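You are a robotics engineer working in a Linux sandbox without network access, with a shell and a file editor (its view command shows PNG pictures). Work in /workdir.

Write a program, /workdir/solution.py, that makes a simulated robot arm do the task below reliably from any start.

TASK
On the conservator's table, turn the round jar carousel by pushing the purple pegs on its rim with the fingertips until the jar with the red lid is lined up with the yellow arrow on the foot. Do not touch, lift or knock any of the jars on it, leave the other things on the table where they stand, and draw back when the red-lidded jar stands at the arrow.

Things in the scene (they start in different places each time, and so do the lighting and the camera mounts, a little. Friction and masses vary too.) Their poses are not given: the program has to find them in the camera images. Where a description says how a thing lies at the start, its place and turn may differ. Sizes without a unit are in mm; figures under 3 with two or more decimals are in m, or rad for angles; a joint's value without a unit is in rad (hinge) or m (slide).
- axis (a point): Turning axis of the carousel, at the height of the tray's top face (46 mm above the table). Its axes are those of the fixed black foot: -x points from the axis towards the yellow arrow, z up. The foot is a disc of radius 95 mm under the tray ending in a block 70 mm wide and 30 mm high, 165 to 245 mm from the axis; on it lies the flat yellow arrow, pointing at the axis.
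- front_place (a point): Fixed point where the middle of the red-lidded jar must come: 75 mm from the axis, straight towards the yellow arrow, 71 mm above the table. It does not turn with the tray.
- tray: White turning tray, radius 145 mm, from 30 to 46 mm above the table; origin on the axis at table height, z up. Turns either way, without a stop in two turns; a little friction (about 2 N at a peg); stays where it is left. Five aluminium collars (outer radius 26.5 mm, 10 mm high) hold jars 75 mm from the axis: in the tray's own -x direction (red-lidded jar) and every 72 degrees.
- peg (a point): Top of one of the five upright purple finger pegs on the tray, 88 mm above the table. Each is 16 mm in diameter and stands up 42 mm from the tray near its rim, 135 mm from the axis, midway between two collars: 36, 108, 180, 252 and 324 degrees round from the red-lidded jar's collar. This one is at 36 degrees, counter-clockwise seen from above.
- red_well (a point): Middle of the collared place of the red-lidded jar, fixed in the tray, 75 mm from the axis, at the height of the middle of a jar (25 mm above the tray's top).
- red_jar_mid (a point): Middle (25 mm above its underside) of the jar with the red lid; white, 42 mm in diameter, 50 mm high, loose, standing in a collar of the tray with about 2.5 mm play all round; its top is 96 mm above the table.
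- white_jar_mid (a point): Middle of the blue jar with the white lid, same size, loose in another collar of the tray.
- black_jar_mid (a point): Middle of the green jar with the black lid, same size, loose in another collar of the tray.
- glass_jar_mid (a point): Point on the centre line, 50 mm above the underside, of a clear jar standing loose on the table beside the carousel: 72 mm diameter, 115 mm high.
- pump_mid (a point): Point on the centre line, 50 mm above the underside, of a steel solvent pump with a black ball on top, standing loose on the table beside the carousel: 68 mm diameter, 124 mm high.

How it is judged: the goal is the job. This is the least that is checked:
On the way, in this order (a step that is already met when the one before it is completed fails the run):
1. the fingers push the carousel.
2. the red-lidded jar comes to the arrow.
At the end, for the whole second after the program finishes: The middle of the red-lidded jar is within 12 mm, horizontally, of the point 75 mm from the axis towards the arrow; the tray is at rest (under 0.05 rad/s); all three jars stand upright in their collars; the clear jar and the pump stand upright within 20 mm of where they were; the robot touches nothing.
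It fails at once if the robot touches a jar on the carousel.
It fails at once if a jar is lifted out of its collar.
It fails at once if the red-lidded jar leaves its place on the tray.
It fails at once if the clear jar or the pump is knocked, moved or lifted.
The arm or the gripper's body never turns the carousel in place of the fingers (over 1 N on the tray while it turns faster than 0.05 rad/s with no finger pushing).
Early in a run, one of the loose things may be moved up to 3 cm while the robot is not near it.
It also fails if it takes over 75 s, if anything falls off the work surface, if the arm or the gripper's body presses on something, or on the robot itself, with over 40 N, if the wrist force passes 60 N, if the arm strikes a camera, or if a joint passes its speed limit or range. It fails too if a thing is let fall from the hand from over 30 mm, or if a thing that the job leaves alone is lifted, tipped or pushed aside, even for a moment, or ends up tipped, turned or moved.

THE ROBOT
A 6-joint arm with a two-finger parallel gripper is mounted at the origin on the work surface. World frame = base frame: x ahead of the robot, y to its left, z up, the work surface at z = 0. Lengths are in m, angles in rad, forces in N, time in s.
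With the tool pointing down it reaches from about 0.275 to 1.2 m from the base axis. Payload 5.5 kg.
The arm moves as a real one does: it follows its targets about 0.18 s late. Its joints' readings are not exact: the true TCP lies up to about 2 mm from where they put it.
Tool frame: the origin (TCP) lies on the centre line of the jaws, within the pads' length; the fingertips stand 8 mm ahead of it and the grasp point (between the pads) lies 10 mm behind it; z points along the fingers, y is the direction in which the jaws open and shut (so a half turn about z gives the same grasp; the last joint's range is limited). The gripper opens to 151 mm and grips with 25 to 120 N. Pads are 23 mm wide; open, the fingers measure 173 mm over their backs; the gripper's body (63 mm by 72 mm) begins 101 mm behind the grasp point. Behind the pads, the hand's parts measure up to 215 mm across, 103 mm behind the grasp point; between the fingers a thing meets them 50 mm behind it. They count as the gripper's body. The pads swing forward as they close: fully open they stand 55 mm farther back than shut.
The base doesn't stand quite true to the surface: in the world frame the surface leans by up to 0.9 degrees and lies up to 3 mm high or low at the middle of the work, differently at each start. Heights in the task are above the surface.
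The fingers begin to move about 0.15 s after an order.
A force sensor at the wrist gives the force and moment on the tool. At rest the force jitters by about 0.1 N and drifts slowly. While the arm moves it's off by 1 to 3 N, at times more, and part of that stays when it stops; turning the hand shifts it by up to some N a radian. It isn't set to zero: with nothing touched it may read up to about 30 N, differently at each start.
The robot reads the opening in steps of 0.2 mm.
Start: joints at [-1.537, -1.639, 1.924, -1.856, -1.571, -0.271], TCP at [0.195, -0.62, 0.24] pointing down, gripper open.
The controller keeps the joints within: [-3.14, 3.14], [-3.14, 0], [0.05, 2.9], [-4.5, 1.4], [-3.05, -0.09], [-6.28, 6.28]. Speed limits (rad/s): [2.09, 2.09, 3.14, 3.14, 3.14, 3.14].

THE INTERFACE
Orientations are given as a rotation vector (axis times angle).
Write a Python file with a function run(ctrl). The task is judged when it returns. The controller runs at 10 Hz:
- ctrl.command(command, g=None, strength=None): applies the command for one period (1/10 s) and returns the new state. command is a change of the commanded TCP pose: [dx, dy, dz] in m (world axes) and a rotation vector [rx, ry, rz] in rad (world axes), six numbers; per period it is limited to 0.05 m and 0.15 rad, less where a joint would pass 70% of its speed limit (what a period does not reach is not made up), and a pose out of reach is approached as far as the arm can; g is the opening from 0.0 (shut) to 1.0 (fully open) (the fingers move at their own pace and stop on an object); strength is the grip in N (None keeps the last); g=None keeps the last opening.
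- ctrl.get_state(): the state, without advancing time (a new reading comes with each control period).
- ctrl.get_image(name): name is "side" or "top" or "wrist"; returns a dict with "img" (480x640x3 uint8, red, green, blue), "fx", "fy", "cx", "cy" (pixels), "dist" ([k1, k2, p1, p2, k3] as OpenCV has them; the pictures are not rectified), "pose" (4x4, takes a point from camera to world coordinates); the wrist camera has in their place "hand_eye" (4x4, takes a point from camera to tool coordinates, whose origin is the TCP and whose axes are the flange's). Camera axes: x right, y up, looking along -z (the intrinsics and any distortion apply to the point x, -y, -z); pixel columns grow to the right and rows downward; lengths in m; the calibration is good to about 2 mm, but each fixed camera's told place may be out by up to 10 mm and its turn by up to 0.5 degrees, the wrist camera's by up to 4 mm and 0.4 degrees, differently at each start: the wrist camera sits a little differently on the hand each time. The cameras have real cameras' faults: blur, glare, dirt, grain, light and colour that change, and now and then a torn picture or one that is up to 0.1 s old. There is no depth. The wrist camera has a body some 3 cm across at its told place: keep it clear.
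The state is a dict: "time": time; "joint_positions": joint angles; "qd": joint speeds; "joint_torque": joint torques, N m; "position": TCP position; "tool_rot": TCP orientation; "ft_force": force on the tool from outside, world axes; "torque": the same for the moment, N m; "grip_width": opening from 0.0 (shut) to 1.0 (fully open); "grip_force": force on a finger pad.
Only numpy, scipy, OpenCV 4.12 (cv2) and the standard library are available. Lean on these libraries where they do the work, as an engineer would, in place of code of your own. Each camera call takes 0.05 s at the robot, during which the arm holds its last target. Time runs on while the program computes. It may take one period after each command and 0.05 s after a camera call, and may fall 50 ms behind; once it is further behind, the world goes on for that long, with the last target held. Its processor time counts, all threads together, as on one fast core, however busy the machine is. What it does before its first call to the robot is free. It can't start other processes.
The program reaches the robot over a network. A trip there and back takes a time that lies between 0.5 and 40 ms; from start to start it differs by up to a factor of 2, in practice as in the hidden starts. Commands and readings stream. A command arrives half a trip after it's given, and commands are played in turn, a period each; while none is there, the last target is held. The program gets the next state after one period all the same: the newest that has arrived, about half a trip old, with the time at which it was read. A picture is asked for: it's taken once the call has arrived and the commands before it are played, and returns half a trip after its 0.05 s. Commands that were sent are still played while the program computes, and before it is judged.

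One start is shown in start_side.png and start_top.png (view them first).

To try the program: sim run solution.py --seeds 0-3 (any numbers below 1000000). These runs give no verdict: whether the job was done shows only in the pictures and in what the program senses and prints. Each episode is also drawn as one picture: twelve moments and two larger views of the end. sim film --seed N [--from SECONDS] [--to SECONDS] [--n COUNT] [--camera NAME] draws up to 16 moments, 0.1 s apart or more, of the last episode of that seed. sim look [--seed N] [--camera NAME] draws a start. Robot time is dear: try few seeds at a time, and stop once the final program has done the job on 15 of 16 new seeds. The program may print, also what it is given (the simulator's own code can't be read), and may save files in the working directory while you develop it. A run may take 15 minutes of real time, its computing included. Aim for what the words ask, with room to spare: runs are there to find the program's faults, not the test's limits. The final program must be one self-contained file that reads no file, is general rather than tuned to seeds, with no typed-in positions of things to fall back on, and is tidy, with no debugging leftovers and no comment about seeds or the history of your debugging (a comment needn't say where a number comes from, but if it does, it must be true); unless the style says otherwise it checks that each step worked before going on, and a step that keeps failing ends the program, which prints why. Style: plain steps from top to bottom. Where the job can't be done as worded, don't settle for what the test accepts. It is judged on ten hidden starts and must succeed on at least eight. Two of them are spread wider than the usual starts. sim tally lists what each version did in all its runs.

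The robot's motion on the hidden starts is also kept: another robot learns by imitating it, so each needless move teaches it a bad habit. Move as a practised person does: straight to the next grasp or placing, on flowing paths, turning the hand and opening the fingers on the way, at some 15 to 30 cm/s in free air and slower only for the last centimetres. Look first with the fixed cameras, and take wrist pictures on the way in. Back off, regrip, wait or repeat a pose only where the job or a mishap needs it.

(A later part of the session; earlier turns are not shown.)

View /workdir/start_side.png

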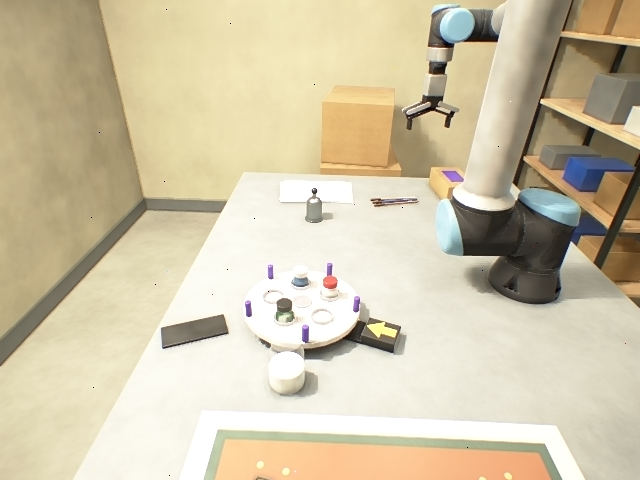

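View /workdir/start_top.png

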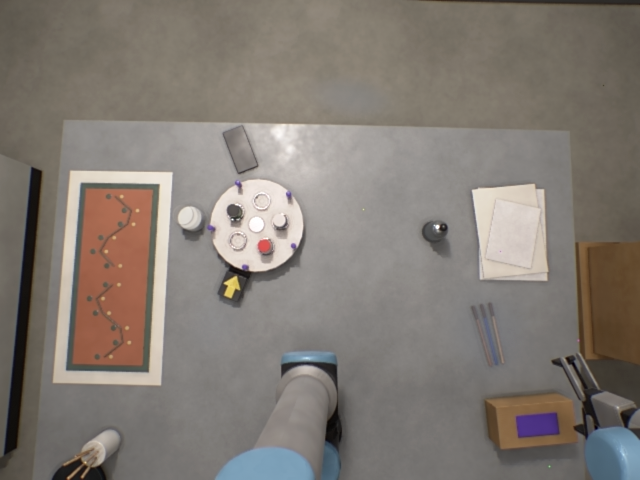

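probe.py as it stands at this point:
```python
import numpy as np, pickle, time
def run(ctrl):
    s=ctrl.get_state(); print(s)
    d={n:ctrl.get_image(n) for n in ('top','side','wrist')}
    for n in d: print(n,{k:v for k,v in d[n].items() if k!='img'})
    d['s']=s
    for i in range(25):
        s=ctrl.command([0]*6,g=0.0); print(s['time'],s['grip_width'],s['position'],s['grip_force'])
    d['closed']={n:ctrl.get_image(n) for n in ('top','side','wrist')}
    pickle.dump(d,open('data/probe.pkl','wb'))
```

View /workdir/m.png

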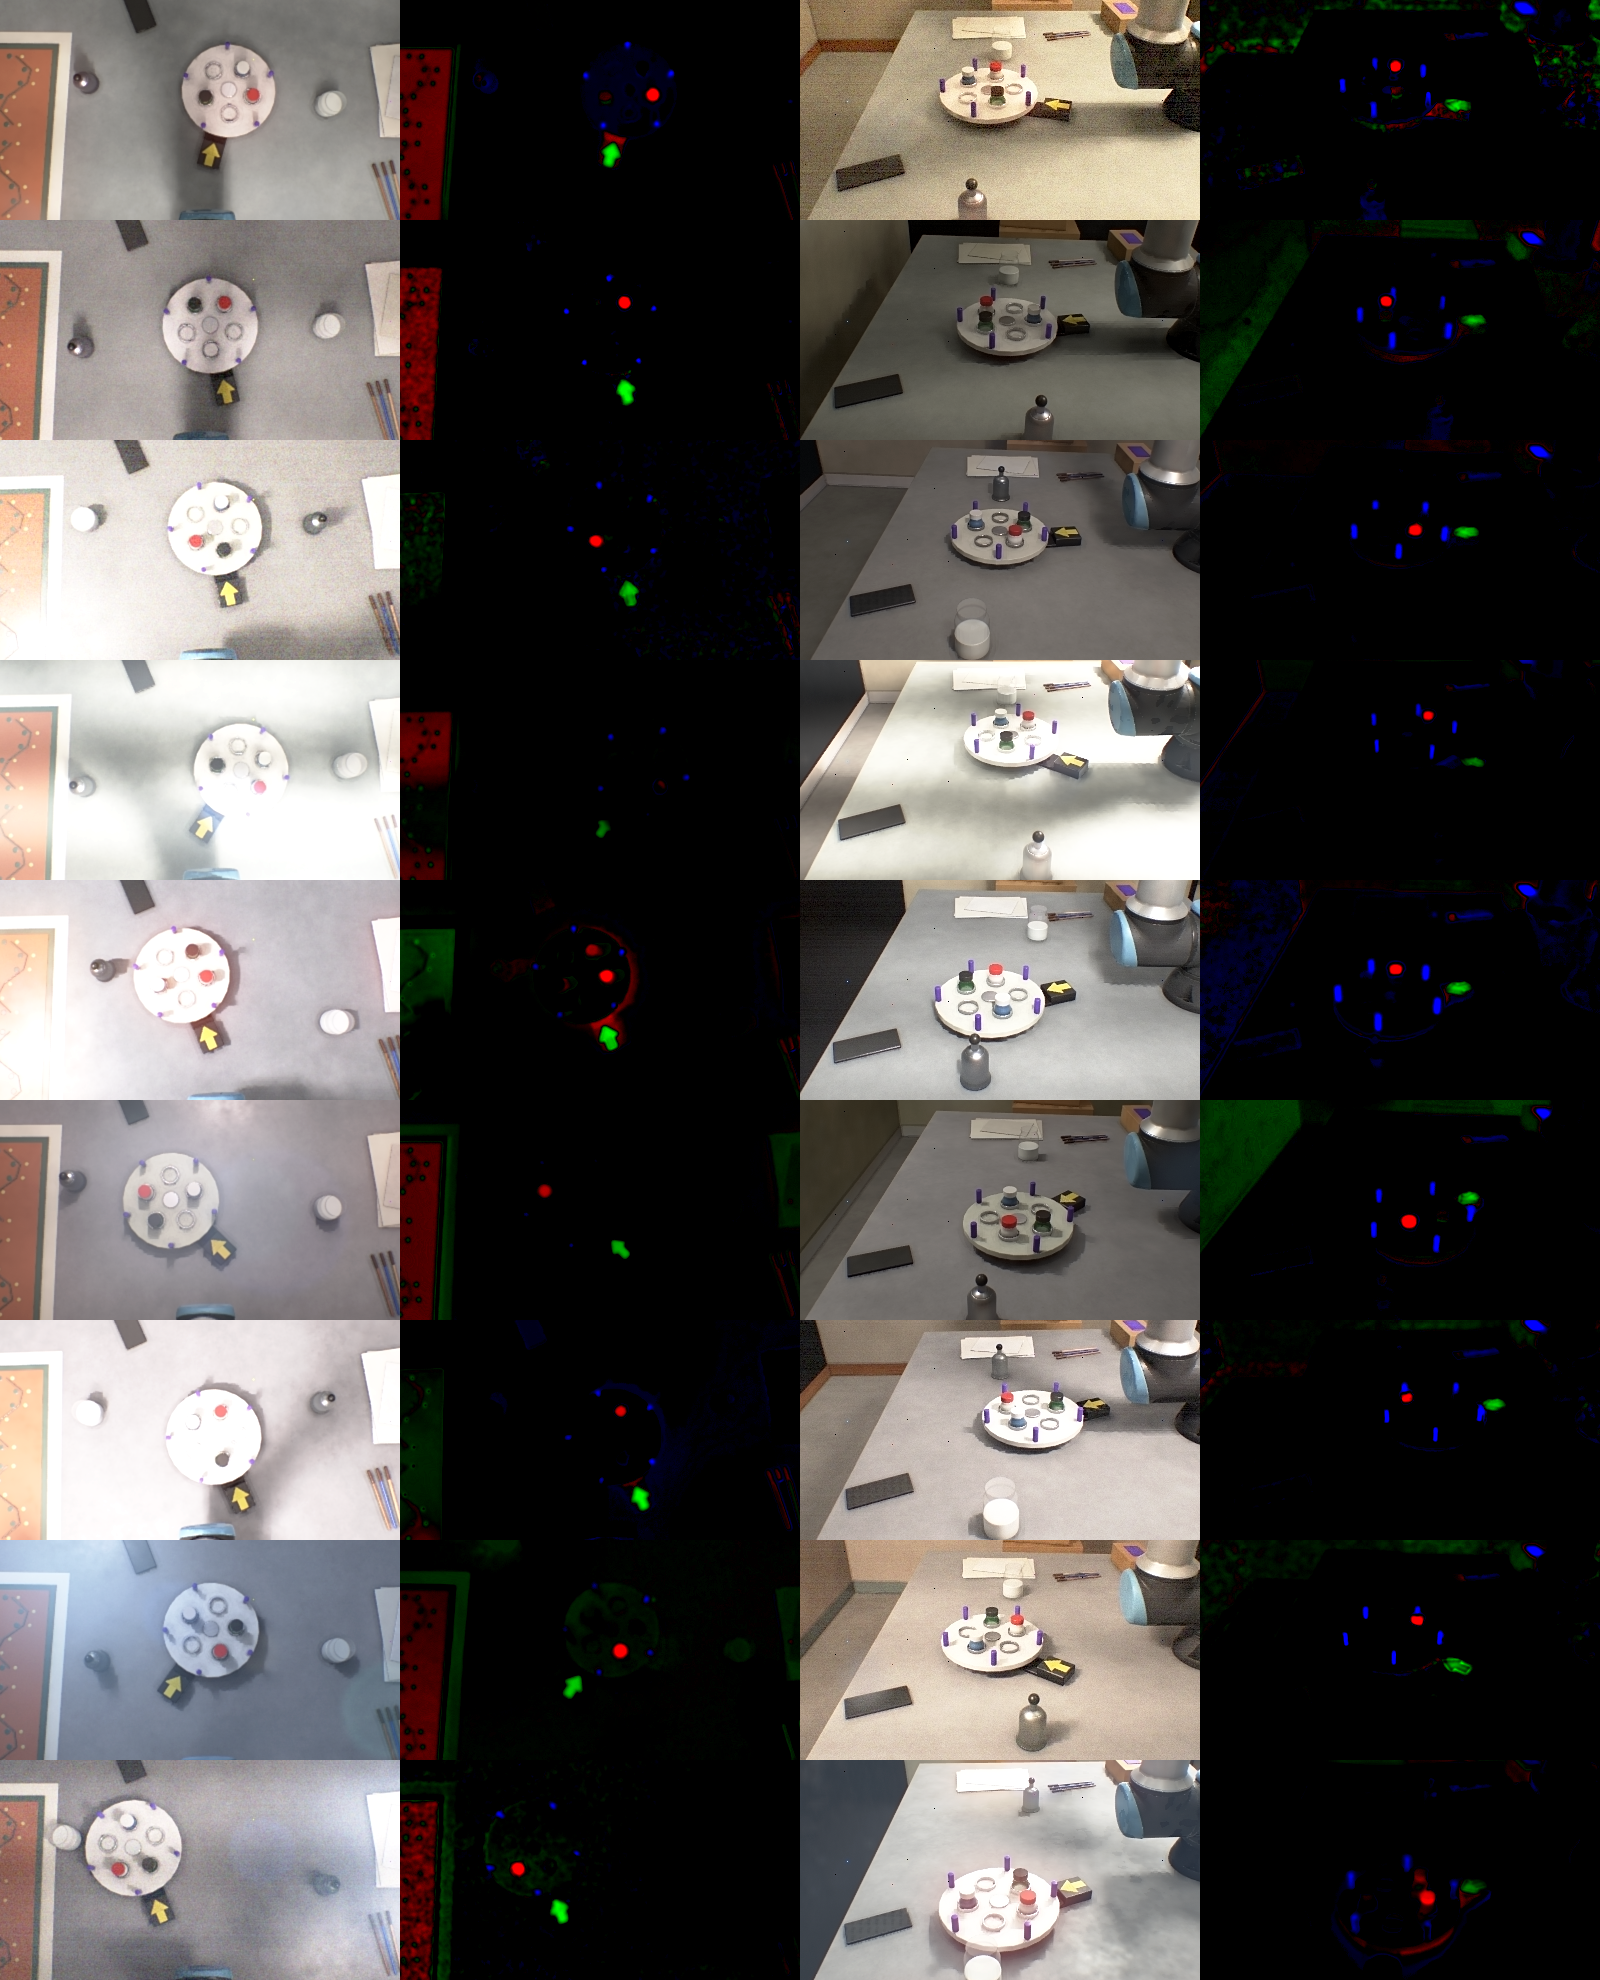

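```bash
cd /workdir; cat > solution.py <<'E'
"""Turn the jar carousel by one of its pegs until the red-lidded jar stands at the arrow.

The shut fingers come down behind a peg and sweep it round in one stroke. The hand turns with
the tray, narrow side towards the jars, so below the top of the things on the table it keeps
over the tray's rim: clear of the jars inside and of whatever stands outside.

A hand pose is [x, y, z, yaw], tool pointing down. Angles are bearings in the world's x-y plane.
"""
from collections import namedtuple
from itertools import permutations

import cv2
import numpy as np
from scipy import ndimage
from scipy.interpolate import BSpline, interp1d
from scipy.optimize import least_squares
from scipy.spatial.transform import Rotation

cv2.setNumThreads(1)

# The carousel
PITCH = 2 * np.pi / 5              # from one peg to the next
SPOKES = PITCH * np.arange(5)
PEG_CIRCLE, PEG_RADIUS, PEG_MID_Z = 0.135, 0.008, 0.069
JAR_CIRCLE, LID_Z = 0.075, 0.093
ARROW_CIRCLE, ARROW_Z = 0.205, 0.030

# The stroke
FINGER_THICKNESS = 0.011
CONTACT = np.arcsin((FINGER_THICKNESS + PEG_RADIUS) / PEG_CIRCLE)  # TCP trails the peg by this
LANDING_GAP = 0.024 / PEG_CIRCLE   # the fingers come down this far short of contact
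RUN_IN = 0.008 / PEG_CIRCLE        # and are level from this far short of it
PUSH_Z, CLEAR_Z, TRAVEL_Z = 0.074, 0.160, 0.240
TOLERANCE = np.radians(4.5)        # 6 mm at the jar
ATTEMPTS = 3

# The arm
PERIOD = 0.1
AIR_SPEED, PUSH_SPEED, TOUCH_SPEED = 0.28, 0.14, 0.045
ACCELERATION, YAW_SPEED = 0.5, 1.3
MIN_REACH, BASE_BERTH, WRIST_RANGE = 0.31, 0.45, 5.9
FORCE_LIMIT = 20.0

Ring = namedtuple("Ring", "axis phase pegs_seen")      # phase: bearing of any one peg
Carousel = namedtuple("Carousel", "axis red arrow")    # red, arrow: bearings from the axis


class Failure(Exception):
    """A step did not work and the job cannot go on."""


# ---------------------------------------------------------------- geometry

def wrap(angle, period=2 * np.pi):
    return (angle + period / 2) % period - period / 2


def heading(angle):
    return np.stack([np.cos(angle), np.sin(angle)], axis=-1)


def bearing(vector):
    return np.arctan2(vector[..., 1], vector[..., 0])


def median_angle(angles, period=2 * np.pi):
    angles = np.asarray(angles)
    central = angles[np.abs(wrap(angles[:, None] - angles, period)).sum(axis=1).argmin()]
    return central + np.median(wrap(angles - central, period))


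# ---------------------------------------------------------------- seeing

class View:
    """One picture, with each pixel's colour taken relative to its surroundings."""

    def __init__(self, shot, pose, surround=41):
        self.pose, self.dist = np.asarray(pose), np.asarray(shot["dist"], float)
        self.matrix = np.array([[shot["fx"], 0, shot["cx"]], [0, shot["fy"], shot["cy"]], [0, 0, 1]])
        image = shot["img"]
        small = cv2.resize(image, None, fx=0.25, fy=0.25, interpolation=cv2.INTER_AREA).astype(int)
        tint = np.clip(small - small[..., 1:2] + 128, 0, 255).astype(np.uint8)
        tint = cv2.resize(cv2.medianBlur(tint, surround // 4 | 1), image.shape[1::-1])
        r, g, b = cv2.split(cv2.GaussianBlur(image.astype(np.float32) - tint, (0, 0), 1.0))
        reddish, bluish = r - g, b - g
        self.purple = np.minimum(bluish, np.minimum(bluish + reddish, 2 * bluish - reddish))
        self.red = reddish - np.abs(bluish)
        self.yellow = -bluish - np.abs(reddish)

    def spots(self, colour, z, level, min_size, max_size):
        """Places at height z and strengths of the patches of a colour, strongest first."""
        labels, _ = ndimage.label(colour > level)
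        height, width = colour.shape
        found = []
        for label, box in enumerate(ndimage.find_objects(labels), 1):
            if labels[box].size < 9:
                continue
            patch = np.where(labels[box] == label, colour[box], 0)
            rows, cols = np.nonzero(patch > 0.4 * patch.max())
            rows, cols = rows + box[0].start, cols + box[1].start
            if min(rows.min(), cols.min(), height - 1 - rows.max(), width - 1 - cols.max()) > 0:
                found.append((patch.max(), len(rows), cols.mean(), rows.mean()))
        if not found:
            return np.empty((0, 2)), np.empty(0)
        found = np.array(sorted(found, reverse=True))
        flat = cv2.undistortPoints(found[:, None, 2:].copy(), self.matrix, self.dist)[:, 0]
        rays = np.column_stack([flat[:, 0], -flat[:, 1], -np.ones(len(flat))]) @ self.pose[:3, :3].T
        depth = (z - self.pose[2, 3]) / np.minimum(rays[:, 2], -1e-6)
        size = np.sqrt(found[:, 1]) * depth / self.matrix[0, 0]
        keep = (size > min_size) & (size < max_size)
        return (self.pose[:2, 3] + rays[:, :2] * depth[:, None])[keep], found[keep, 0]

    def find_ring(self, min_size=0.007):
        """The ring of pegs that best explains three or more purple patches, or None."""
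        places, strength = self.spots(self.purple, PEG_MID_Z, 12, min_size, 0.040)
        places, best_score, best = places[:14], 0, None
        for a, b in permutations(places, 2):
            if abs(np.linalg.norm(b - a) - 2 * PEG_CIRCLE * np.sin(PITCH / 2)) > 0.015:
                continue
            outward = bearing(b - a) - np.pi / 2
            axis = (a + b) / 2 - PEG_CIRCLE * np.cos(PITCH / 2) * heading(outward)
            phase = outward - PITCH / 2
            pegs = axis + PEG_CIRCLE * heading(phase + SPOKES)
            miss = np.linalg.norm(pegs[:, None] - places, axis=2)
            seen = miss.min(axis=1) < 0.018
            match = miss.argmin(axis=1)[seen]
            score = np.sum(np.sqrt(strength[match]) * (1 - miss[seen, match] / 0.036))
            if seen.sum() >= 3 and score > best_score:
                best_score, best = score, ([*axis, phase, 1.0], SPOKES[seen], places[match])
        if best is None:
            return None
        guess, spokes, places = best
        nadir = self.pose[:2, 3]

        def misfit(p):
            # An error in the camera's height scales the scene about the point below it.
            gaps = nadir + p[3] * (places - nadir) - p[:2] - PEG_CIRCLE * heading(p[2] + spokes)
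            return np.append(gaps.ravel(), 0.05 * (p[3] - 1))

        fit = least_squares(misfit, guess, loss="soft_l1", f_scale=0.002, max_nfev=12).x
        return Ring(fit[:2], fit[2], len(spokes))


def survey(ctrl, arrow=None):
    """Find the carousel with the fixed cameras; the arrow too, unless its bearing is given.

    Bearings are taken from the axis as the same picture shows it, which cancels the error in
    that camera's place.
    """
    sightings = []
    for _ in range(ATTEMPTS):
        for name in ("top", "side", "top"):
            shot = ctrl.get_image(name)
            view = View(shot, shot["pose"])
            ring = view.find_ring()
            if ring:
                sightings.append((view, ring))

        # The pegs: the group of agreeing pictures that saw most of them.
        groups = [[s for s in sightings if np.linalg.norm(s[1].axis - ring.axis) < 0.05
                   and abs(wrap(s[1].phase - ring.phase, PITCH)) < 0.08] for _, ring in sightings]
        agreed = max(groups, key=lambda group: sum(r.pegs_seen - 2 for _, r in group), default=[])
        if len(agreed) < 2:
            missing = "the ring of purple pegs"
            continue
        collars = median_angle([ring.phase for _, ring in agreed], PITCH) + PITCH / 2 + SPOKES

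        # The red lid over one of the collars, and the arrow on its block.
        redness, arrows = np.zeros(5), []
        for view, ring in agreed:
            places, strength = view.spots(view.red, LID_Z, 25, 0.018, 0.060)
            wells = ring.axis + JAR_CIRCLE * heading(collars)
            redness += (np.linalg.norm(wells[:, None] - places, axis=2) < 0.025) @ strength
            places, _ = view.spots(view.yellow, ARROW_Z, 18, 0.018, 0.070)
            offsets = places - ring.axis
            on_block = np.abs(np.linalg.norm(offsets, axis=1) - ARROW_CIRCLE) < 0.03
            arrows.extend(bearing(offsets[on_block][:1]))
        if redness.max() <= 1.5 * np.sort(redness)[-2]:
            missing = "the red lid"
        elif arrow is None and len(arrows) < 2:
            missing = "the yellow arrow"
        else:
            return Carousel(np.mean([ring.axis for _, ring in agreed], axis=0),
                            collars[redness.argmax()],
                            median_angle(arrows) if arrow is None else arrow)
    raise Failure(f"the fixed cameras cannot make out {missing}")


def wrist_sighting(ctrl, axis, peg):
    """[axis x, axis y, peg bearing] from a wrist picture; None unless near the expected ones."""
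    shot = ctrl.get_image("wrist")
    state = ctrl.get_state()
    tool = np.eye(4)
    tool[:3, :3] = Rotation.from_rotvec(state["tool_rot"]).as_matrix()
    tool[:3, 3] = state["position"]
    ring = View(shot, tool @ shot["hand_eye"], surround=121).find_ring(min_size=0.011)
    if ring is None:
        return None
    shift = wrap(ring.phase - peg, PITCH)
    if np.linalg.norm(ring.axis - axis) > 0.035 or abs(shift) > 0.12:
        return None
    return np.append(ring.axis, peg + shift)


# ---------------------------------------------------------------- moving

class Hand:
    """Streams poses to the controller and watches the wrist force."""

    def __init__(self, ctrl):
        self.ctrl, self.state = ctrl, ctrl.get_state()
        tool_x = Rotation.from_rotvec(self.state["tool_rot"]).apply([1, 0, 0])
        self.target = np.append(self.state["position"], bearing(tool_x))
        self.free_force = np.array(self.state["ft_force"])

    def step(self, pose):
        """Command one period, fingers shut. False if the hand is pressing on something."""
        change = pose - self.target
        self.state = self.ctrl.command([*change[:3], 0.0, 0.0, change[3]], g=0.0)
        self.target = np.array(pose)
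        load = self.state["ft_force"] - self.free_force
        self.free_force += 0.05 * load      # the sensor's zero drifts as the hand turns
        return np.linalg.norm(load) < FORCE_LIMIT

    def arrive(self, within):
        """Let the arm catch up with its target. False if it does not."""
        for _ in range(10):
            if np.linalg.norm(self.state["position"] - self.target[:3]) < within:
                return True
            if not self.step(self.target):
                break
        return False


def rim_pose(axis, angle, z):
    """Hand on the peg circle: jaws along the rim, wrist camera on the side of the axis."""
    return np.array([*(axis + PEG_CIRCLE * heading(angle)), z, angle + np.pi])


def rounded(corners):
    """Closely spaced poses along a polygon with its corners rounded off."""
    knots = np.r_[0, 0, np.linspace(0, 1, len(corners) - 1), 1, 1]
    return BSpline(knots, np.array(corners), 2)(np.linspace(0, 1, 400))


def timed(path, limit, first=0.0, last=0.0):
    """One pose a period along a path, given its speed limits and its first and last speeds."""
    steps = np.diff(path, axis=0)
    length = np.maximum(np.linalg.norm(steps[:, :3], axis=1), 1e-9)
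    bend = np.linalg.norm(np.diff(steps[:, :3] / length[:, None], axis=0), axis=1) / length[1:]
    speed = np.minimum.reduce([limit[1:-1], np.sqrt(ACCELERATION / (bend + 1e-9)),
                               YAW_SPEED * length[1:] / (np.abs(steps[1:, 3]) + 1e-12)])
    speed = np.r_[first, speed, last]
    along = np.r_[0, np.cumsum(length)]
    speed = np.sqrt(np.min(speed ** 2 + 2 * ACCELERATION * np.abs(along[:, None] - along), axis=1))
    times = np.r_[0, np.cumsum(2 * length / (speed[1:] + speed[:-1]))]
    ticks = np.linspace(0, times[-1], int(np.ceil(times[-1] / PERIOD)) + 1)
    return interp1d(times, path, axis=0)(ticks[1:])


def speed_by_height(path):
    return np.interp(path[:, 2], [PUSH_Z, CLEAR_Z, TRAVEL_Z - 0.02], [TOUCH_SPEED, 0.18, AIR_SPEED])


# ---------------------------------------------------------------- the steps

def choose_peg(hand, carousel, turn):
    """Bearing of the peg that is handiest to get to and can be followed through the whole turn."""
    behind = np.sign(turn) * (CONTACT + LANDING_GAP)
    options = []
    for peg in carousel.red + PITCH / 2 + SPOKES:
        nearest = hand.target[3] - np.pi + wrap(peg + np.pi - hand.target[3])
        for peg in nearest + 2 * np.pi * np.array([-1, 0, 1]):
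            arc = np.array([rim_pose(carousel.axis, angle, PUSH_Z)
                            for angle in np.linspace(peg - behind, peg + turn, 20)])
            twist = arc[:, 3] - hand.target[3]
            wrist = hand.state["joint_positions"][5] + bearing(arc) - bearing(hand.target) - twist
            wound = np.abs(wrist).max()
            if np.linalg.norm(arc[:, :2], axis=1).min() > MIN_REACH and wound < WRIST_RANGE:
                distance = np.linalg.norm(arc[0, :2] - hand.target[:2])
                options.append((distance + 0.1 * abs(twist[0]) + 0.2 * wound, peg))
    if not options:
        raise Failure("no peg can be followed through the turn within the arm's reach")
    return min(options)[1]


def approach(hand, axis, peg, way):
    """Come down behind the peg, correcting the aim by wrist pictures during the descent.

    Returns the corrected axis and peg bearing, and what went wrong, if anything.
    """
    def goal(axis, peg):
        return rim_pose(axis, peg - way * (CONTACT + RUN_IN), PUSH_Z)

    landing = peg - way * (CONTACT + LANDING_GAP)
    column = [rim_pose(axis, landing, z) for z in (TRAVEL_Z, CLEAR_Z, PUSH_Z + 0.03, PUSH_Z)]
    halfway = (hand.target + column[0]) / 2
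    halfway[:2] *= max(1.0, BASE_BERTH / np.linalg.norm(halfway[:2]))
    path = rounded([hand.target, halfway, *column, goal(axis, peg)])

    sightings, pictures, correction = [], 0, np.zeros(4)
    for pose in timed(path, speed_by_height(path), last=TOUCH_SPEED):
        wanted = goal(axis, peg) - path[-1] - correction
        correction += wanted * min(0.6, 0.006 / (np.linalg.norm(wanted[:2]) + 1e-9))
        if pose[2] < PUSH_Z + 0.04 and not sightings:
            return axis, peg, "the wrist camera did not find the pegs"
        if pose[2] < CLEAR_Z and hand.state["grip_width"] > 0.03:
            return axis, peg, "the fingers did not shut"
        if not hand.step(pose + correction):
            return axis, peg, "the hand met something on its way to the peg"
        overhead = np.linalg.norm(hand.state["position"][:2] - column[0][:2] - correction[:2]) < 0.012
        if overhead and len(sightings) < 3 and pose[2] > PUSH_Z + 0.02:
            sighting = wrist_sighting(hand.ctrl, axis, peg)
            if sighting is not None:
                sightings.append(sighting)
                middle = np.median(sightings, axis=0)
                axis, peg = middle[:2], middle[2]
    return axis, peg, None


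def push(hand, axis, end):
    """Sweep the hand along the peg circle to a bearing. Returns what went wrong, if anything."""
    angles = np.linspace(hand.target[3] - np.pi, end, 300)
    from_ends = PEG_CIRCLE * np.minimum(np.abs(angles - angles[0]) - RUN_IN, np.abs(angles - end))
    limit = np.interp(from_ends, [0.005, 0.025], [TOUCH_SPEED, PUSH_SPEED])
    path = np.array([rim_pose(axis, angle, PUSH_Z) for angle in angles])
    for pose in timed(path, limit, first=TOUCH_SPEED):
        if not hand.step(pose):
            return "the carousel jammed"
    return None if hand.arrive(0.002) else "the hand did not reach the end of its stroke"


def draw_back(hand, axis, way):
    """Ease off the peg along the rim and rise well above everything on the table."""
    angle = hand.target[3] - np.pi
    lag = wrap(bearing(hand.state["position"][:2] - axis) - angle)
    behind, z = angle + lag - way * LANDING_GAP / 2, hand.target[2]
    path = rounded([hand.target] + [rim_pose(axis, behind, h) for h in (z, z + 0.02, TRAVEL_Z)])
    for pose in timed(path, np.full(len(path), AIR_SPEED)):
        hand.step(pose)
    if not hand.arrive(0.010):
        raise Failure("the hand could not be drawn back")


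def turn_carousel(ctrl):
    # Look with the fixed cameras.
    hand = Hand(ctrl)
    carousel = survey(ctrl)
    turn = wrap(carousel.arrow - carousel.red)

    for _ in range(ATTEMPTS):
        # Put the fingertips behind a peg, to turn the tray the shorter way round.
        way = np.sign(turn)
        peg = choose_peg(hand, carousel, turn)
        axis, _, trouble = approach(hand, carousel.axis, peg, way)

        # Push it round until the red-lidded jar is at the arrow, and draw back.
        if not trouble:
            trouble = push(hand, axis, peg + turn - way * CONTACT)
        draw_back(hand, axis, way)

        # Check where the jar stands.
        carousel = survey(ctrl, carousel.arrow)
        turn = wrap(carousel.arrow - carousel.red)
        report = f"the red-lidded jar is {np.degrees(abs(turn)):.1f} degrees from the arrow"
        if abs(turn) < TOLERANCE:
            print(f"Done: {report}.")
            return
        print(f"Not there yet: {trouble or report}.")
    raise Failure(f"after {ATTEMPTS} attempts, {trouble or report}")


def run(ctrl):
    try:
        turn_carousel(ctrl)
    except Failure as failure:
        print(f"Stopped: {failure}.")
E
cat > t1.py <<'E'
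import solution as S, numpy as np, cv2, pickle, time
d=pickle.load(open('data/probe.pkl','rb'))
class C:
    def __init__(s,k): s.k=k;s.n=0
    def get_image(s,n):
        s.n+=1
        return dict(d[n],img=cv2.imread(f'looks/{n}_{s.k}.png')[...,::-1].copy())
    def get_state(s): return d['s']
for k in range(1,91):
    c=C(k);t=time.process_time()
    try: car=S.survey(c)
    except S.Failure as e: print(k,e);continue
    t=time.process_time()-t;o=''
    for n in('top','side'):
        sh=c.get_image(n);v=S.View(sh,sh['pose']);r=v.find_ring()
        if r is None: o+=' | none';continue
        p,st=v.spots(v.yellow,S.ARROW_Z,18,.018,.07);p=p-r.axis;m=abs(np.linalg.norm(p,axis=1)-.205)<.03
        q,sr=v.spots(v.red,S.LID_Z,25,.018,.06);q=q-r.axis;mr=abs(np.linalg.norm(q,axis=1)-.075)<.025
        o+=f' | {r.pegs_seen} {np.round((r.axis-car.axis)*1e3)} ph{np.degrees(S.wrap(r.phase-car.red-S.PITCH/2,S.PITCH)):.1f} ar{np.degrees(S.wrap(S.bearing(p[m])-car.arrow)).round(1)}{st[m].round()} red{np.degrees(S.wrap(S.bearing(q[mr])-car.red)).round()}{sr[mr].round()}'
    turn=S.wrap(car.arrow-car.red)
    print(k,c.n-2,f'{t:.2f}',car.axis.round(2),round(np.degrees(turn)),round(np.degrees(S.choose_peg(S.Hand(c),car,turn))+180),o)
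E
python3 t1.py
```

```text
1 3 0.08 [0.46 0.14] -155 28  | 5 [-2.  4.] ph0.0 ar[0.][87.] red[-0.][115.] | 5 [ 4. -7.] ph0.3 ar[2.4][54.] red[2.][134.]
2 3 0.08 [0.64 0.01] -56 -11  | 5 [ 2. -0.] ph0.0 ar[0.][81.] red[1.][102.] | 5 [-5.  1.] ph0.2 ar[-0.7][111.] red[-9.][141.]
3 3 0.08 [ 0.62 -0.01] -85 45  | 5 [-1. -8.] ph0.0 ar[0.][93.] red[-0.][109.] | 5 [ 1. 16.] ph0.4 ar[-7.6][102.] red[][]
4 3 0.08 [ 0.6  -0.04] -89 36  | 5 [-12. -11.] ph0.0 ar[0.][67.] red[-1.][102.] | 5 [23. 21.] ph3.1 ar[0.7][81.] red[-1.][117.]
5 3 0.07 [0.57 0.  ] -53 -14  | 5 [-1. -2.] ph0.0 ar[0.][110.] red[1.][136.] | 5 [3. 3.] ph1.0 ar[-3.5][78.] red[-28.][117.]
6 3 0.08 [0.55 0.01] -132 36  | 5 [-10.  -4.] ph0.0 ar[0.][66.] red[0.][93.] | 5 [19.  8.] ph-0.0 ar[-9.4][31.] red[26.][60.]
7 3 0.08 [0.62 0.01] 90 -17  | 5 [ -6. -14.] ph0.0 ar[0.][87.] red[-1.][129.] | 5 [13. 27.] ph3.5 ar[ 16.8 127.9][85. 22.] red[-24.][93.]
8 3 0.08 [0.52 0.01] -145 37  | 5 [-1.  1.] ph0.0 ar[0.][70.] red[0.][115.] | 5 [ 2. -2.] ph2.0 ar[0.3][73.] red[15.][128.]
9 3 0.08 [ 0.6  -0.01] 63 -16  | 5 [ 2. -4.] ph0.0 ar[0.][105.] red[1.][134.] | 5 [-3.  7.] ph-2.4 ar[-0.7][56.] red[-1.][72.]
10 3 0.07 [ 0.53 -0.13] 84 -30  | 5 [6. 2.] ph0.0 ar[0.][107.] red[1.][130.] | 5 [-11.  -4.] ph0.0 ar[-2.9][86.] red[16.][120.]
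11 3 0.07 [ 0.54 -0.08] -77 6  | 4 [-12. -12.] ph0.0 ar[0.][48.] red[3.][67.] | 5 [23. 23.] ph1.4 ar[13.6][76.] red[][]
12 3 0.08 [0.58 0.08] -73 2  | 5 [1. 6.] ph0.0 ar[0.][91.] red[0.][116.] | 5 [ -3. -12.] ph0.7 ar[5.1][78.] red[3.][59.]
13 3 0.08 [ 0.6  -0.03] -41 -12  | 5 [ 1. -3.] ph0.0 ar[0.][69.] red[-0.][101.] | 5 [-2.  7.] ph-1.6 ar[-6.5][100.] red[-27.][144.]
14 3 0.08 [0.66 0.09] 120 -58  | 5 [ 4. -0.] ph0.0 ar[0.][81.] red[-2.][133.] | 5 [-9.  0.] ph0.9 ar[-7.1][74.] red[][]
15 3 0.08 [0.52 0.02] -137 49  | 5 [ 6. -5.] ph0.0 ar[0.][81.] red[-0.][116.] | 5 [-12.  10.] ph-0.6 ar[-2.8][52.] red[-1.][70.]
16 3 0.08 [ 0.64 -0.08] 81 -42  | 5 [-13.  -7.] ph0.0 ar[0.][92.] red[0.][119.] | 5 [25. 14.] ph2.4 ar[7.7][67.] red[3.][76.]
17 3 0.07 [ 0.52 -0.02] 149 -41  | 5 [  1. -10.] ph0.0 ar[0.][98.] red[-1.][141.] | 5 [-2. 20.] ph1.4 ar[9.1][98.] red[-12.][142.]
18 3 0.07 [0.5  0.03] 159 -75  | 5 [ 8. -5.] ph0.0 ar[0.][94.] red[0.][119.] | 5 [-16.  10.] ph1.6 ar[3.1][71.] red[7.][118.]
19 3 0.07 [0.56 0.2 ] 169 -68  | 5 [-11.   2.] ph0.0 ar[0.][75.] red[0.][88.] | 5 [21. -3.] ph-0.1 ar[-2.6][86.] red[15.][68.]
20 3 0.08 [0.6  0.07] 44 6  | 5 [-3. -1.] ph0.0 ar[0.][106.] red[-0.][111.] | 5 [6. 3.] ph2.3 ar[11.7][85.] red[25.][125.]
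21 3 0.07 [0.57 0.05] -72 3  | 5 [-6.  8.] ph0.0 ar[0.][90.] red[1.][109.] | 5 [ 12. -17.] ph-0.3 ar[-7.6][34.] red[-44.][85.]
22 3 0.08 [0.61 0.05] 86 -21  | 5 [ -3. -12.] ph0.0 ar[0.][107.] red[-2.][97.] | 5 [ 6. 24.] ph0.3 ar[2.3][103.] red[0.][139.]
23 3 0.07 [0.68 0.03] -101 23  | 5 [-3. -1.] ph0.0 ar[0.][74.] red[-1.][86.] | 4 [6. 1.] ph2.8 ar[11.][100.] red[][]
24 3 0.07 [ 0.48 -0.1 ] -64 1  | 5 [-5. -6.] ph0.0 ar[0.][70.] red[0.][90.] | 5 [10. 12.] ph2.7 ar[14.4][92.] red[][]
25 3 0.08 [ 0.62 -0.21] 100 -29  | 5 [ 11. -10.] ph0.0 ar[0.][95.] red[2.][110.] | 5 [-23.  19.] ph-0.2 ar[11.4][76.] red[-34.][125.]
26 3 0.07 [ 0.49 -0.02] -87 -7  | 5 [ 4. -2.] ph0.0 ar[0.][77.] red[-1.][98.] | 5 [-7.  3.] ph1.3 ar[-3.7][82.] red[][]
27 3 0.08 [ 0.57 -0.  ] -96 41  | 5 [ 4. -7.] ph0.0 ar[0.][87.] red[-0.][132.] | 5 [-7. 15.] ph-0.5 ar[9.2][109.] red[][]
28 3 0.07 [ 0.54 -0.01] 54 -62  | 5 [-11.  -7.] ph0.0 ar[0.][66.] red[0.][98.] | 5 [22. 13.] ph-1.6 ar[1.6][97.] red[-0.][128.]
29 3 0.07 [ 0.48 -0.02] -146 -1  | 5 [ -3. -12.] ph0.0 ar[0.][73.] red[1.][116.] | 5 [ 5. 24.] ph-0.7 ar[4.3][89.] red[-5.][117.]
30 3 0.07 [ 0.5  -0.08] -70 17  | 5 [-2.  3.] ph0.0 ar[0.][81.] red[1.][114.] | 5 [ 4. -6.] ph0.3 ar[-1.7][59.] red[-16.][54.]
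31 3 0.08 [ 0.55 -0.16] -90 -14  | 5 [-8. -0.] ph0.0 ar[0.][114.] red[-1.][118.] | 4 [17.  1.] ph0.1 ar[-2.8][76.] red[1.][100.]
32 3 0.09 [0.63 0.11] 132 -19  | 5 [-3. -4.] ph0.0 ar[0.][58.] red[-1.][85.] | 5 [6. 9.] ph-1.4 ar[-1.7][119.] red[2.][157.]
33 3 0.08 [0.53 0.04] 168 -68  | 5 [-2. -9.] ph0.0 ar[0.][95.] red[0.][106.] | 5 [ 4. 17.] ph0.5 ar[13.2][77.] red[-32.][110.]
34 3 0.08 [0.57 0.19] 68 -21  | 5 [-6. -7.] ph0.0 ar[0.][72.] red[0.][98.] | 5 [11. 14.] ph4.2 ar[11.][87.] red[16.][131.]
35 3 0.08 [ 0.63 -0.  ] 66 -18  | 5 [ -2. -10.] ph0.0 ar[0.][103.] red[-2.][89.] | 5 [ 5. 21.] ph-1.5 ar[-3.5][83.] red[-5.][115.]
36 3 0.08 [ 0.66 -0.04] 75 -55  | 5 [-5. -2.] ph0.0 ar[0.][88.] red[-2.][119.] | 3 [11.  5.] ph1.3 ar[4.3][96.] red[3.][130.]
37 3 0.08 [0.58 0.09] -58 44  | 5 [0. 0.] ph0.0 ar[0.][106.] red[   2.   71. -134.][129.  53.  40.] | 5 [39. 34.] ph-1.0 ar[-0.3][101.] red[-1.][153.]
38 3 0.08 [ 0.66 -0.05] -179 27  | 5 [-1. -7.] ph0.0 ar[0.][88.] red[-0.][94.] | 5 [ 3. 15.] ph3.6 ar[][] red[-19.][98.]
39 3 0.07 [0.56 0.09] -104 49  | 5 [-2. -4.] ph0.0 ar[0.][82.] red[-1.][61.] | 5 [3. 8.] ph0.3 ar[5.1][83.] red[1.][111.]
40 3 0.07 [ 0.53 -0.03] -135 50  | 5 [ -4. -10.] ph0.0 ar[0.][96.] red[1.][126.] | 5 [ 8. 21.] ph-1.6 ar[-0.1][89.] red[-1.][137.]
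41 3 0.07 [0.56 0.12] 152 -71  | 5 [6. 2.] ph0.0 ar[0.][54.] red[-2.][75.] | 5 [-12.  -4.] ph-2.0 ar[-5.6][57.] red[2.][100.]
42 3 0.08 [ 0.55 -0.01] 100 -68  | 5 [7. 5.] ph0.0 ar[0.][77.] red[-1.][105.] | 5 [-13. -10.] ph0.2 ar[-9.7][98.] red[][]
43 3 0.08 [ 0.57 -0.07] -113 11  | 5 [-7. -2.] ph0.0 ar[0.][85.] red[1.][112.] | 5 [15.  3.] ph1.5 ar[4.][87.] red[1.][131.]
44 3 0.08 [ 0.54 -0.1 ] -135 40  | 5 [-10.  -3.] ph0.0 ar[0.][82.] red[0.][102.] | 5 [20.  6.] ph0.3 ar[6.6][86.] red[-8.][135.]
45 3 0.08 [0.62 0.02] 154 -76  | 5 [  1. -10.] ph0.0 ar[0.][107.] red[-3.][133.] | 5 [-2. 19.] ph1.6 ar[5.9][81.] red[-1.][118.]
46 3 0.08 [ 0.6  -0.03] 103 -75  | 5 [-1. -6.] ph0.0 ar[0.][55.] red[-0.][103.] | 5 [ 2. 12.] ph2.1 ar[6.1][71.] red[1.][121.]
47 3 0.08 [0.62 0.05] 79 -66  | 5 [ 3. -5.] ph0.0 ar[0.][70.] red[-2.][74.] | 5 [-6.  9.] ph-1.0 ar[-0.6][108.] red[0.][131.]
48 3 0.07 [0.52 0.12] 172 -97  | 5 [0. 0.] ph0.0 ar[0.][80.] red[-0.][103.] | 5 [ 6. 19.] ph4.9 ar[-1.1][98.] red[][]
49 3 0.08 [0.54 0.14] 42 2  | 5 [-8. -1.] ph0.0 ar[0.][82.] red[-0.][116.] | 5 [17.  2.] ph-1.8 ar[-11.][101.] red[-18.][148.]
50 3 0.08 [0.5 0.1] 164 -32  | 5 [-2.  5.] ph0.0 ar[0.][60.] red[1.][105.] | 5 [  4. -11.] ph2.6 ar[3.7][46.] red[6.][67.]
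51 3 0.11 [ 0.55 -0.1 ] 115 -53  | 5 [-12.   2.] ph0.0 ar[0.][101.] red[0.][105.] | 5 [23. -4.] ph3.0 ar[11.1][97.] red[-23.][146.]
52 3 0.08 [0.56 0.  ] -45 -21  | 5 [-10.   5.] ph0.0 ar[0.][71.] red[1.][100.] | 5 [ 19. -10.] ph1.0 ar[3.8][56.] red[-6.][59.]
53 3 0.08 [0.67 0.12] 126 -77  | 5 [5. 1.] ph0.0 ar[0.][96.] red[-2.][124.] | 5 [-10.  -3.] ph-1.4 ar[-0.4][72.] red[6.][70.]
54 3 0.08 [0.65 0.06] -76 42  | 5 [ 1. -2.] ph0.0 ar[0.][109.] red[1.][144.] | 5 [-2.  4.] ph-0.8 ar[-1.5][91.] red[-4.][128.]
55 3 0.08 [0.54 0.16] 55 -27  | 5 [9. 1.] ph0.0 ar[0.][94.] red[1.][101.] | 5 [-18.  -2.] ph0.4 ar[4.6][110.] red[1.][131.]
56 3 0.07 [0.51 0.01] -141 55  | 5 [  3. -12.] ph0.0 ar[0.][101.] red[-0.][112.] | 5 [-5. 24.] ph0.2 ar[8.][63.] red[-13.][136.]
57 3 0.08 [ 0.57 -0.08] 117 -21  | 5 [ -1. -11.] ph0.0 ar[0.][106.] red[-1.][131.] | 5 [ 3. 22.] ph-2.7 ar[4.1][100.] red[-16.][140.]
58 3 0.07 [0.54 0.19] -78 47  | 5 [-12. -11.] ph0.0 ar[0.][89.] red[-0.][91.] | 5 [24. 22.] ph1.6 ar[0.4][76.] red[1.][103.]
59 3 0.08 [0.53 0.2 ] 46 -26  | 5 [-6.  2.] ph0.0 ar[0.][69.] red[-3.][92.] | 5 [11. -4.] ph0.2 ar[7.1][126.] red[6.][144.]
60 3 0.08 [ 0.5  -0.15] 43 -49  | 5 [ 2. -1.] ph0.0 ar[0.][62.] red[-0.][87.] | 5 [-4.  3.] ph2.8 ar[-5.7][31.] red[-31.][62.]
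61 3 0.07 [0.57 0.16] 54 -7  | 5 [-9.  6.] ph0.0 ar[0.][72.] red[-1.][100.] | 5 [ 18. -12.] ph3.2 ar[8.2][103.] red[7.][141.]
62 3 0.07 [0.49 0.18] 75 -33  | 5 [1. 7.] ph0.0 ar[0.][101.] red[0.][142.] | 5 [ -3. -13.] ph-0.7 ar[-3.2][104.] red[-6.][155.]
63 3 0.08 [0.5  0.22] -122 27  | 5 [3. 9.] ph0.0 ar[0.][96.] red[3.][110.] | 5 [ -5. -19.] ph0.4 ar[-2.4][99.] red[16.][136.]
64 3 0.08 [0.58 0.12] 144 -42  | 5 [-9. -9.] ph0.0 ar[0.][105.] red[-0.][139.] | 5 [18. 18.] ph-0.5 ar[10.8][109.] red[-23.][146.]
65 3 0.08 [0.62 0.13] -53 11  | 5 [3. 1.] ph0.0 ar[0.][84.] red[0.][90.] | 5 [-5. -2.] ph1.1 ar[4.5][68.] red[-1.][52.]
66 3 0.08 [ 0.59 -0.06] -162 32  | 5 [ -7. -11.] ph0.0 ar[0.][59.] red[1.][86.] | 5 [15. 21.] ph0.6 ar[1.8][93.] red[1.][123.]
67 3 0.08 [ 0.51 -0.13] -139 19  | 5 [-10.   0.] ph0.0 ar[0.][72.] red[-0.][102.] | 5 [19. -0.] ph1.5 ar[13.8][89.] red[][]
68 3 0.08 [0.57 0.07] 173 -34  | 5 [-11.  -2.] ph0.0 ar[0.][84.] red[-0.][96.] | 5 [22.  3.] ph-1.4 ar[-13.8][65.] red[][]
69 3 0.08 [0.56 0.02] -162 72  | 5 [ 3. -7.] ph0.0 ar[0.][80.] red[0.][93.] | 5 [-6. 15.] ph-0.5 ar[4.8][81.] red[-11.][64.]
70 3 0.08 [ 0.58 -0.04] -41 -25  | 5 [-5. -1.] ph0.0 ar[0.][108.] red[1.][118.] | 5 [10.  3.] ph-0.3 ar[-0.9][36.] red[-2.][73.]
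71 3 0.07 [ 0.58 -0.07] -96 41  | 5 [ -7. -12.] ph0.0 ar[0.][79.] red[1.][99.] | 5 [14. 24.] ph0.9 ar[-3.8][81.] red[][]
72 3 0.07 [0.6  0.01] -55 -16  | 5 [-7. -5.] ph0.0 ar[0.][70.] red[1.][86.] | 5 [15. 11.] ph1.4 ar[0.8][108.] red[-8.][127.]
73 3 0.08 [ 0.49 -0.07] -88 -8  | 5 [  7. -10.] ph0.0 ar[0.][67.] red[0.][101.] | 5 [-15.  19.] ph1.7 ar[-1.5][38.] red[9.][71.]
74 3 0.08 [0.59 0.16] 110 -35  | 5 [-10.  -7.] ph0.0 ar[0.][108.] red[-3.][116.] | 5 [21. 13.] ph2.2 ar[6.][62.] red[3.][98.]
75 3 0.08 [ 0.62 -0.07] 55 -57  | 5 [-4. -1.] ph0.0 ar[0.][74.] red[-0.][82.] | 5 [9. 2.] ph-2.5 ar[-12.4][71.] red[][]
76 3 0.08 [0.6  0.24] 49 8  | 5 [ 3. -1.] ph0.0 ar[0.][92.] red[-5.][93.] | 5 [-6.  3.] ph2.2 ar[7.4][72.] red[2.][87.]
77 3 0.08 [ 0.65 -0.05] -65 24  | 5 [ 3. -2.] ph0.0 ar[0.][111.] red[-1.][124.] | 5 [-7.  3.] ph-0.7 ar[-4.][97.] red[-12.][126.]
78 3 0.08 [0.48 0.18] -131 61  | 5 [  9. -11.] ph0.0 ar[0.][118.] red[   1.   60. -140.][115.  42.  42.] | 5 [-18.  21.] ph1.7 ar[][] red[-16.][143.]
79 3 0.08 [ 0.51 -0.05] -145 55  | 5 [-9. -2.] ph0.0 ar[0.][81.] red[1.][102.] | 5 [18.  4.] ph3.1 ar[-3.2][61.] red[][]
80 3 0.08 [ 0.62 -0.15] 103 -75  | 5 [ 1. -4.] ph0.0 ar[0.][77.] red[1.][114.] | 5 [-2.  8.] ph1.9 ar[-1.6][82.] red[7.][114.]
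81 3 0.08 [ 0.52 -0.12] -67 25  | 5 [4. 1.] ph0.0 ar[0.][97.] red[0.][81.] | 5 [-9. -3.] ph-1.6 ar[5.7][84.] red[5.][94.]
82 3 0.08 [0.54 0.09] -125 35  | 5 [10. -2.] ph0.0 ar[0.][111.] red[0.][124.] | 5 [-20.   3.] ph2.1 ar[-1.2][84.] red[18.][107.]
83 3 0.08 [ 0.52 -0.15] -154 12  | 5 [ 6. -7.] ph0.0 ar[0.][32.] red[-0.][79.] | 5 [-11.  14.] ph-0.4 ar[-8.1][59.] red[][]
84 3 0.07 [0.56 0.19] -119 58  | 5 [11.  6.] ph0.0 ar[0.][75.] red[-0.][103.] | 5 [-22. -11.] ph1.0 ar[3.8][79.] red[-9.][76.]
85 3 0.08 [ 0.5  -0.04] 134 -36  | 5 [-10.  -8.] ph0.0 ar[0.][85.] red[0.][114.] | 5 [19. 15.] ph0.7 ar[14.5][102.] red[-31.][127.]
86 3 0.08 [ 0.49 -0.06] -77 36  | 5 [ -3. -11.] ph0.0 ar[0.][110.] red[   1. -145.][126.  35.] | 5 [ 5. 23.] ph-3.1 ar[5.3][85.] red[2.][113.]
87 3 0.08 [0.56 0.06] 179 -90  | 5 [6. 1.] ph0.0 ar[0.][95.] red[1.][125.] | 5 [-12.  -2.] ph1.6 ar[3.8][87.] red[8.][122.]
88 3 0.07 [0.52 0.03] -128 14  | 5 [8. 9.] ph0.0 ar[0.][63.] red[1.][93.] | 5 [-16. -19.] ph-0.3 ar[-4.6][95.] red[6.][126.]
89 3 0.07 [0.48 0.18] 134 -42  | 5 [-3. -9.] ph0.0 ar[0.][63.] red[3.][57.] | 5 [ 6. 18.] ph0.4 ar[2.3][112.] red[3.][142.]
90 3 0.07 [0.58 0.02] 80 -1  | 5 [-4.  7.] ph0.0 ar[0.][64.] red[-0.][67.] | 5 [  8. -14.] ph-0.5 ar[3.4][90.] red[-3.][102.]
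```

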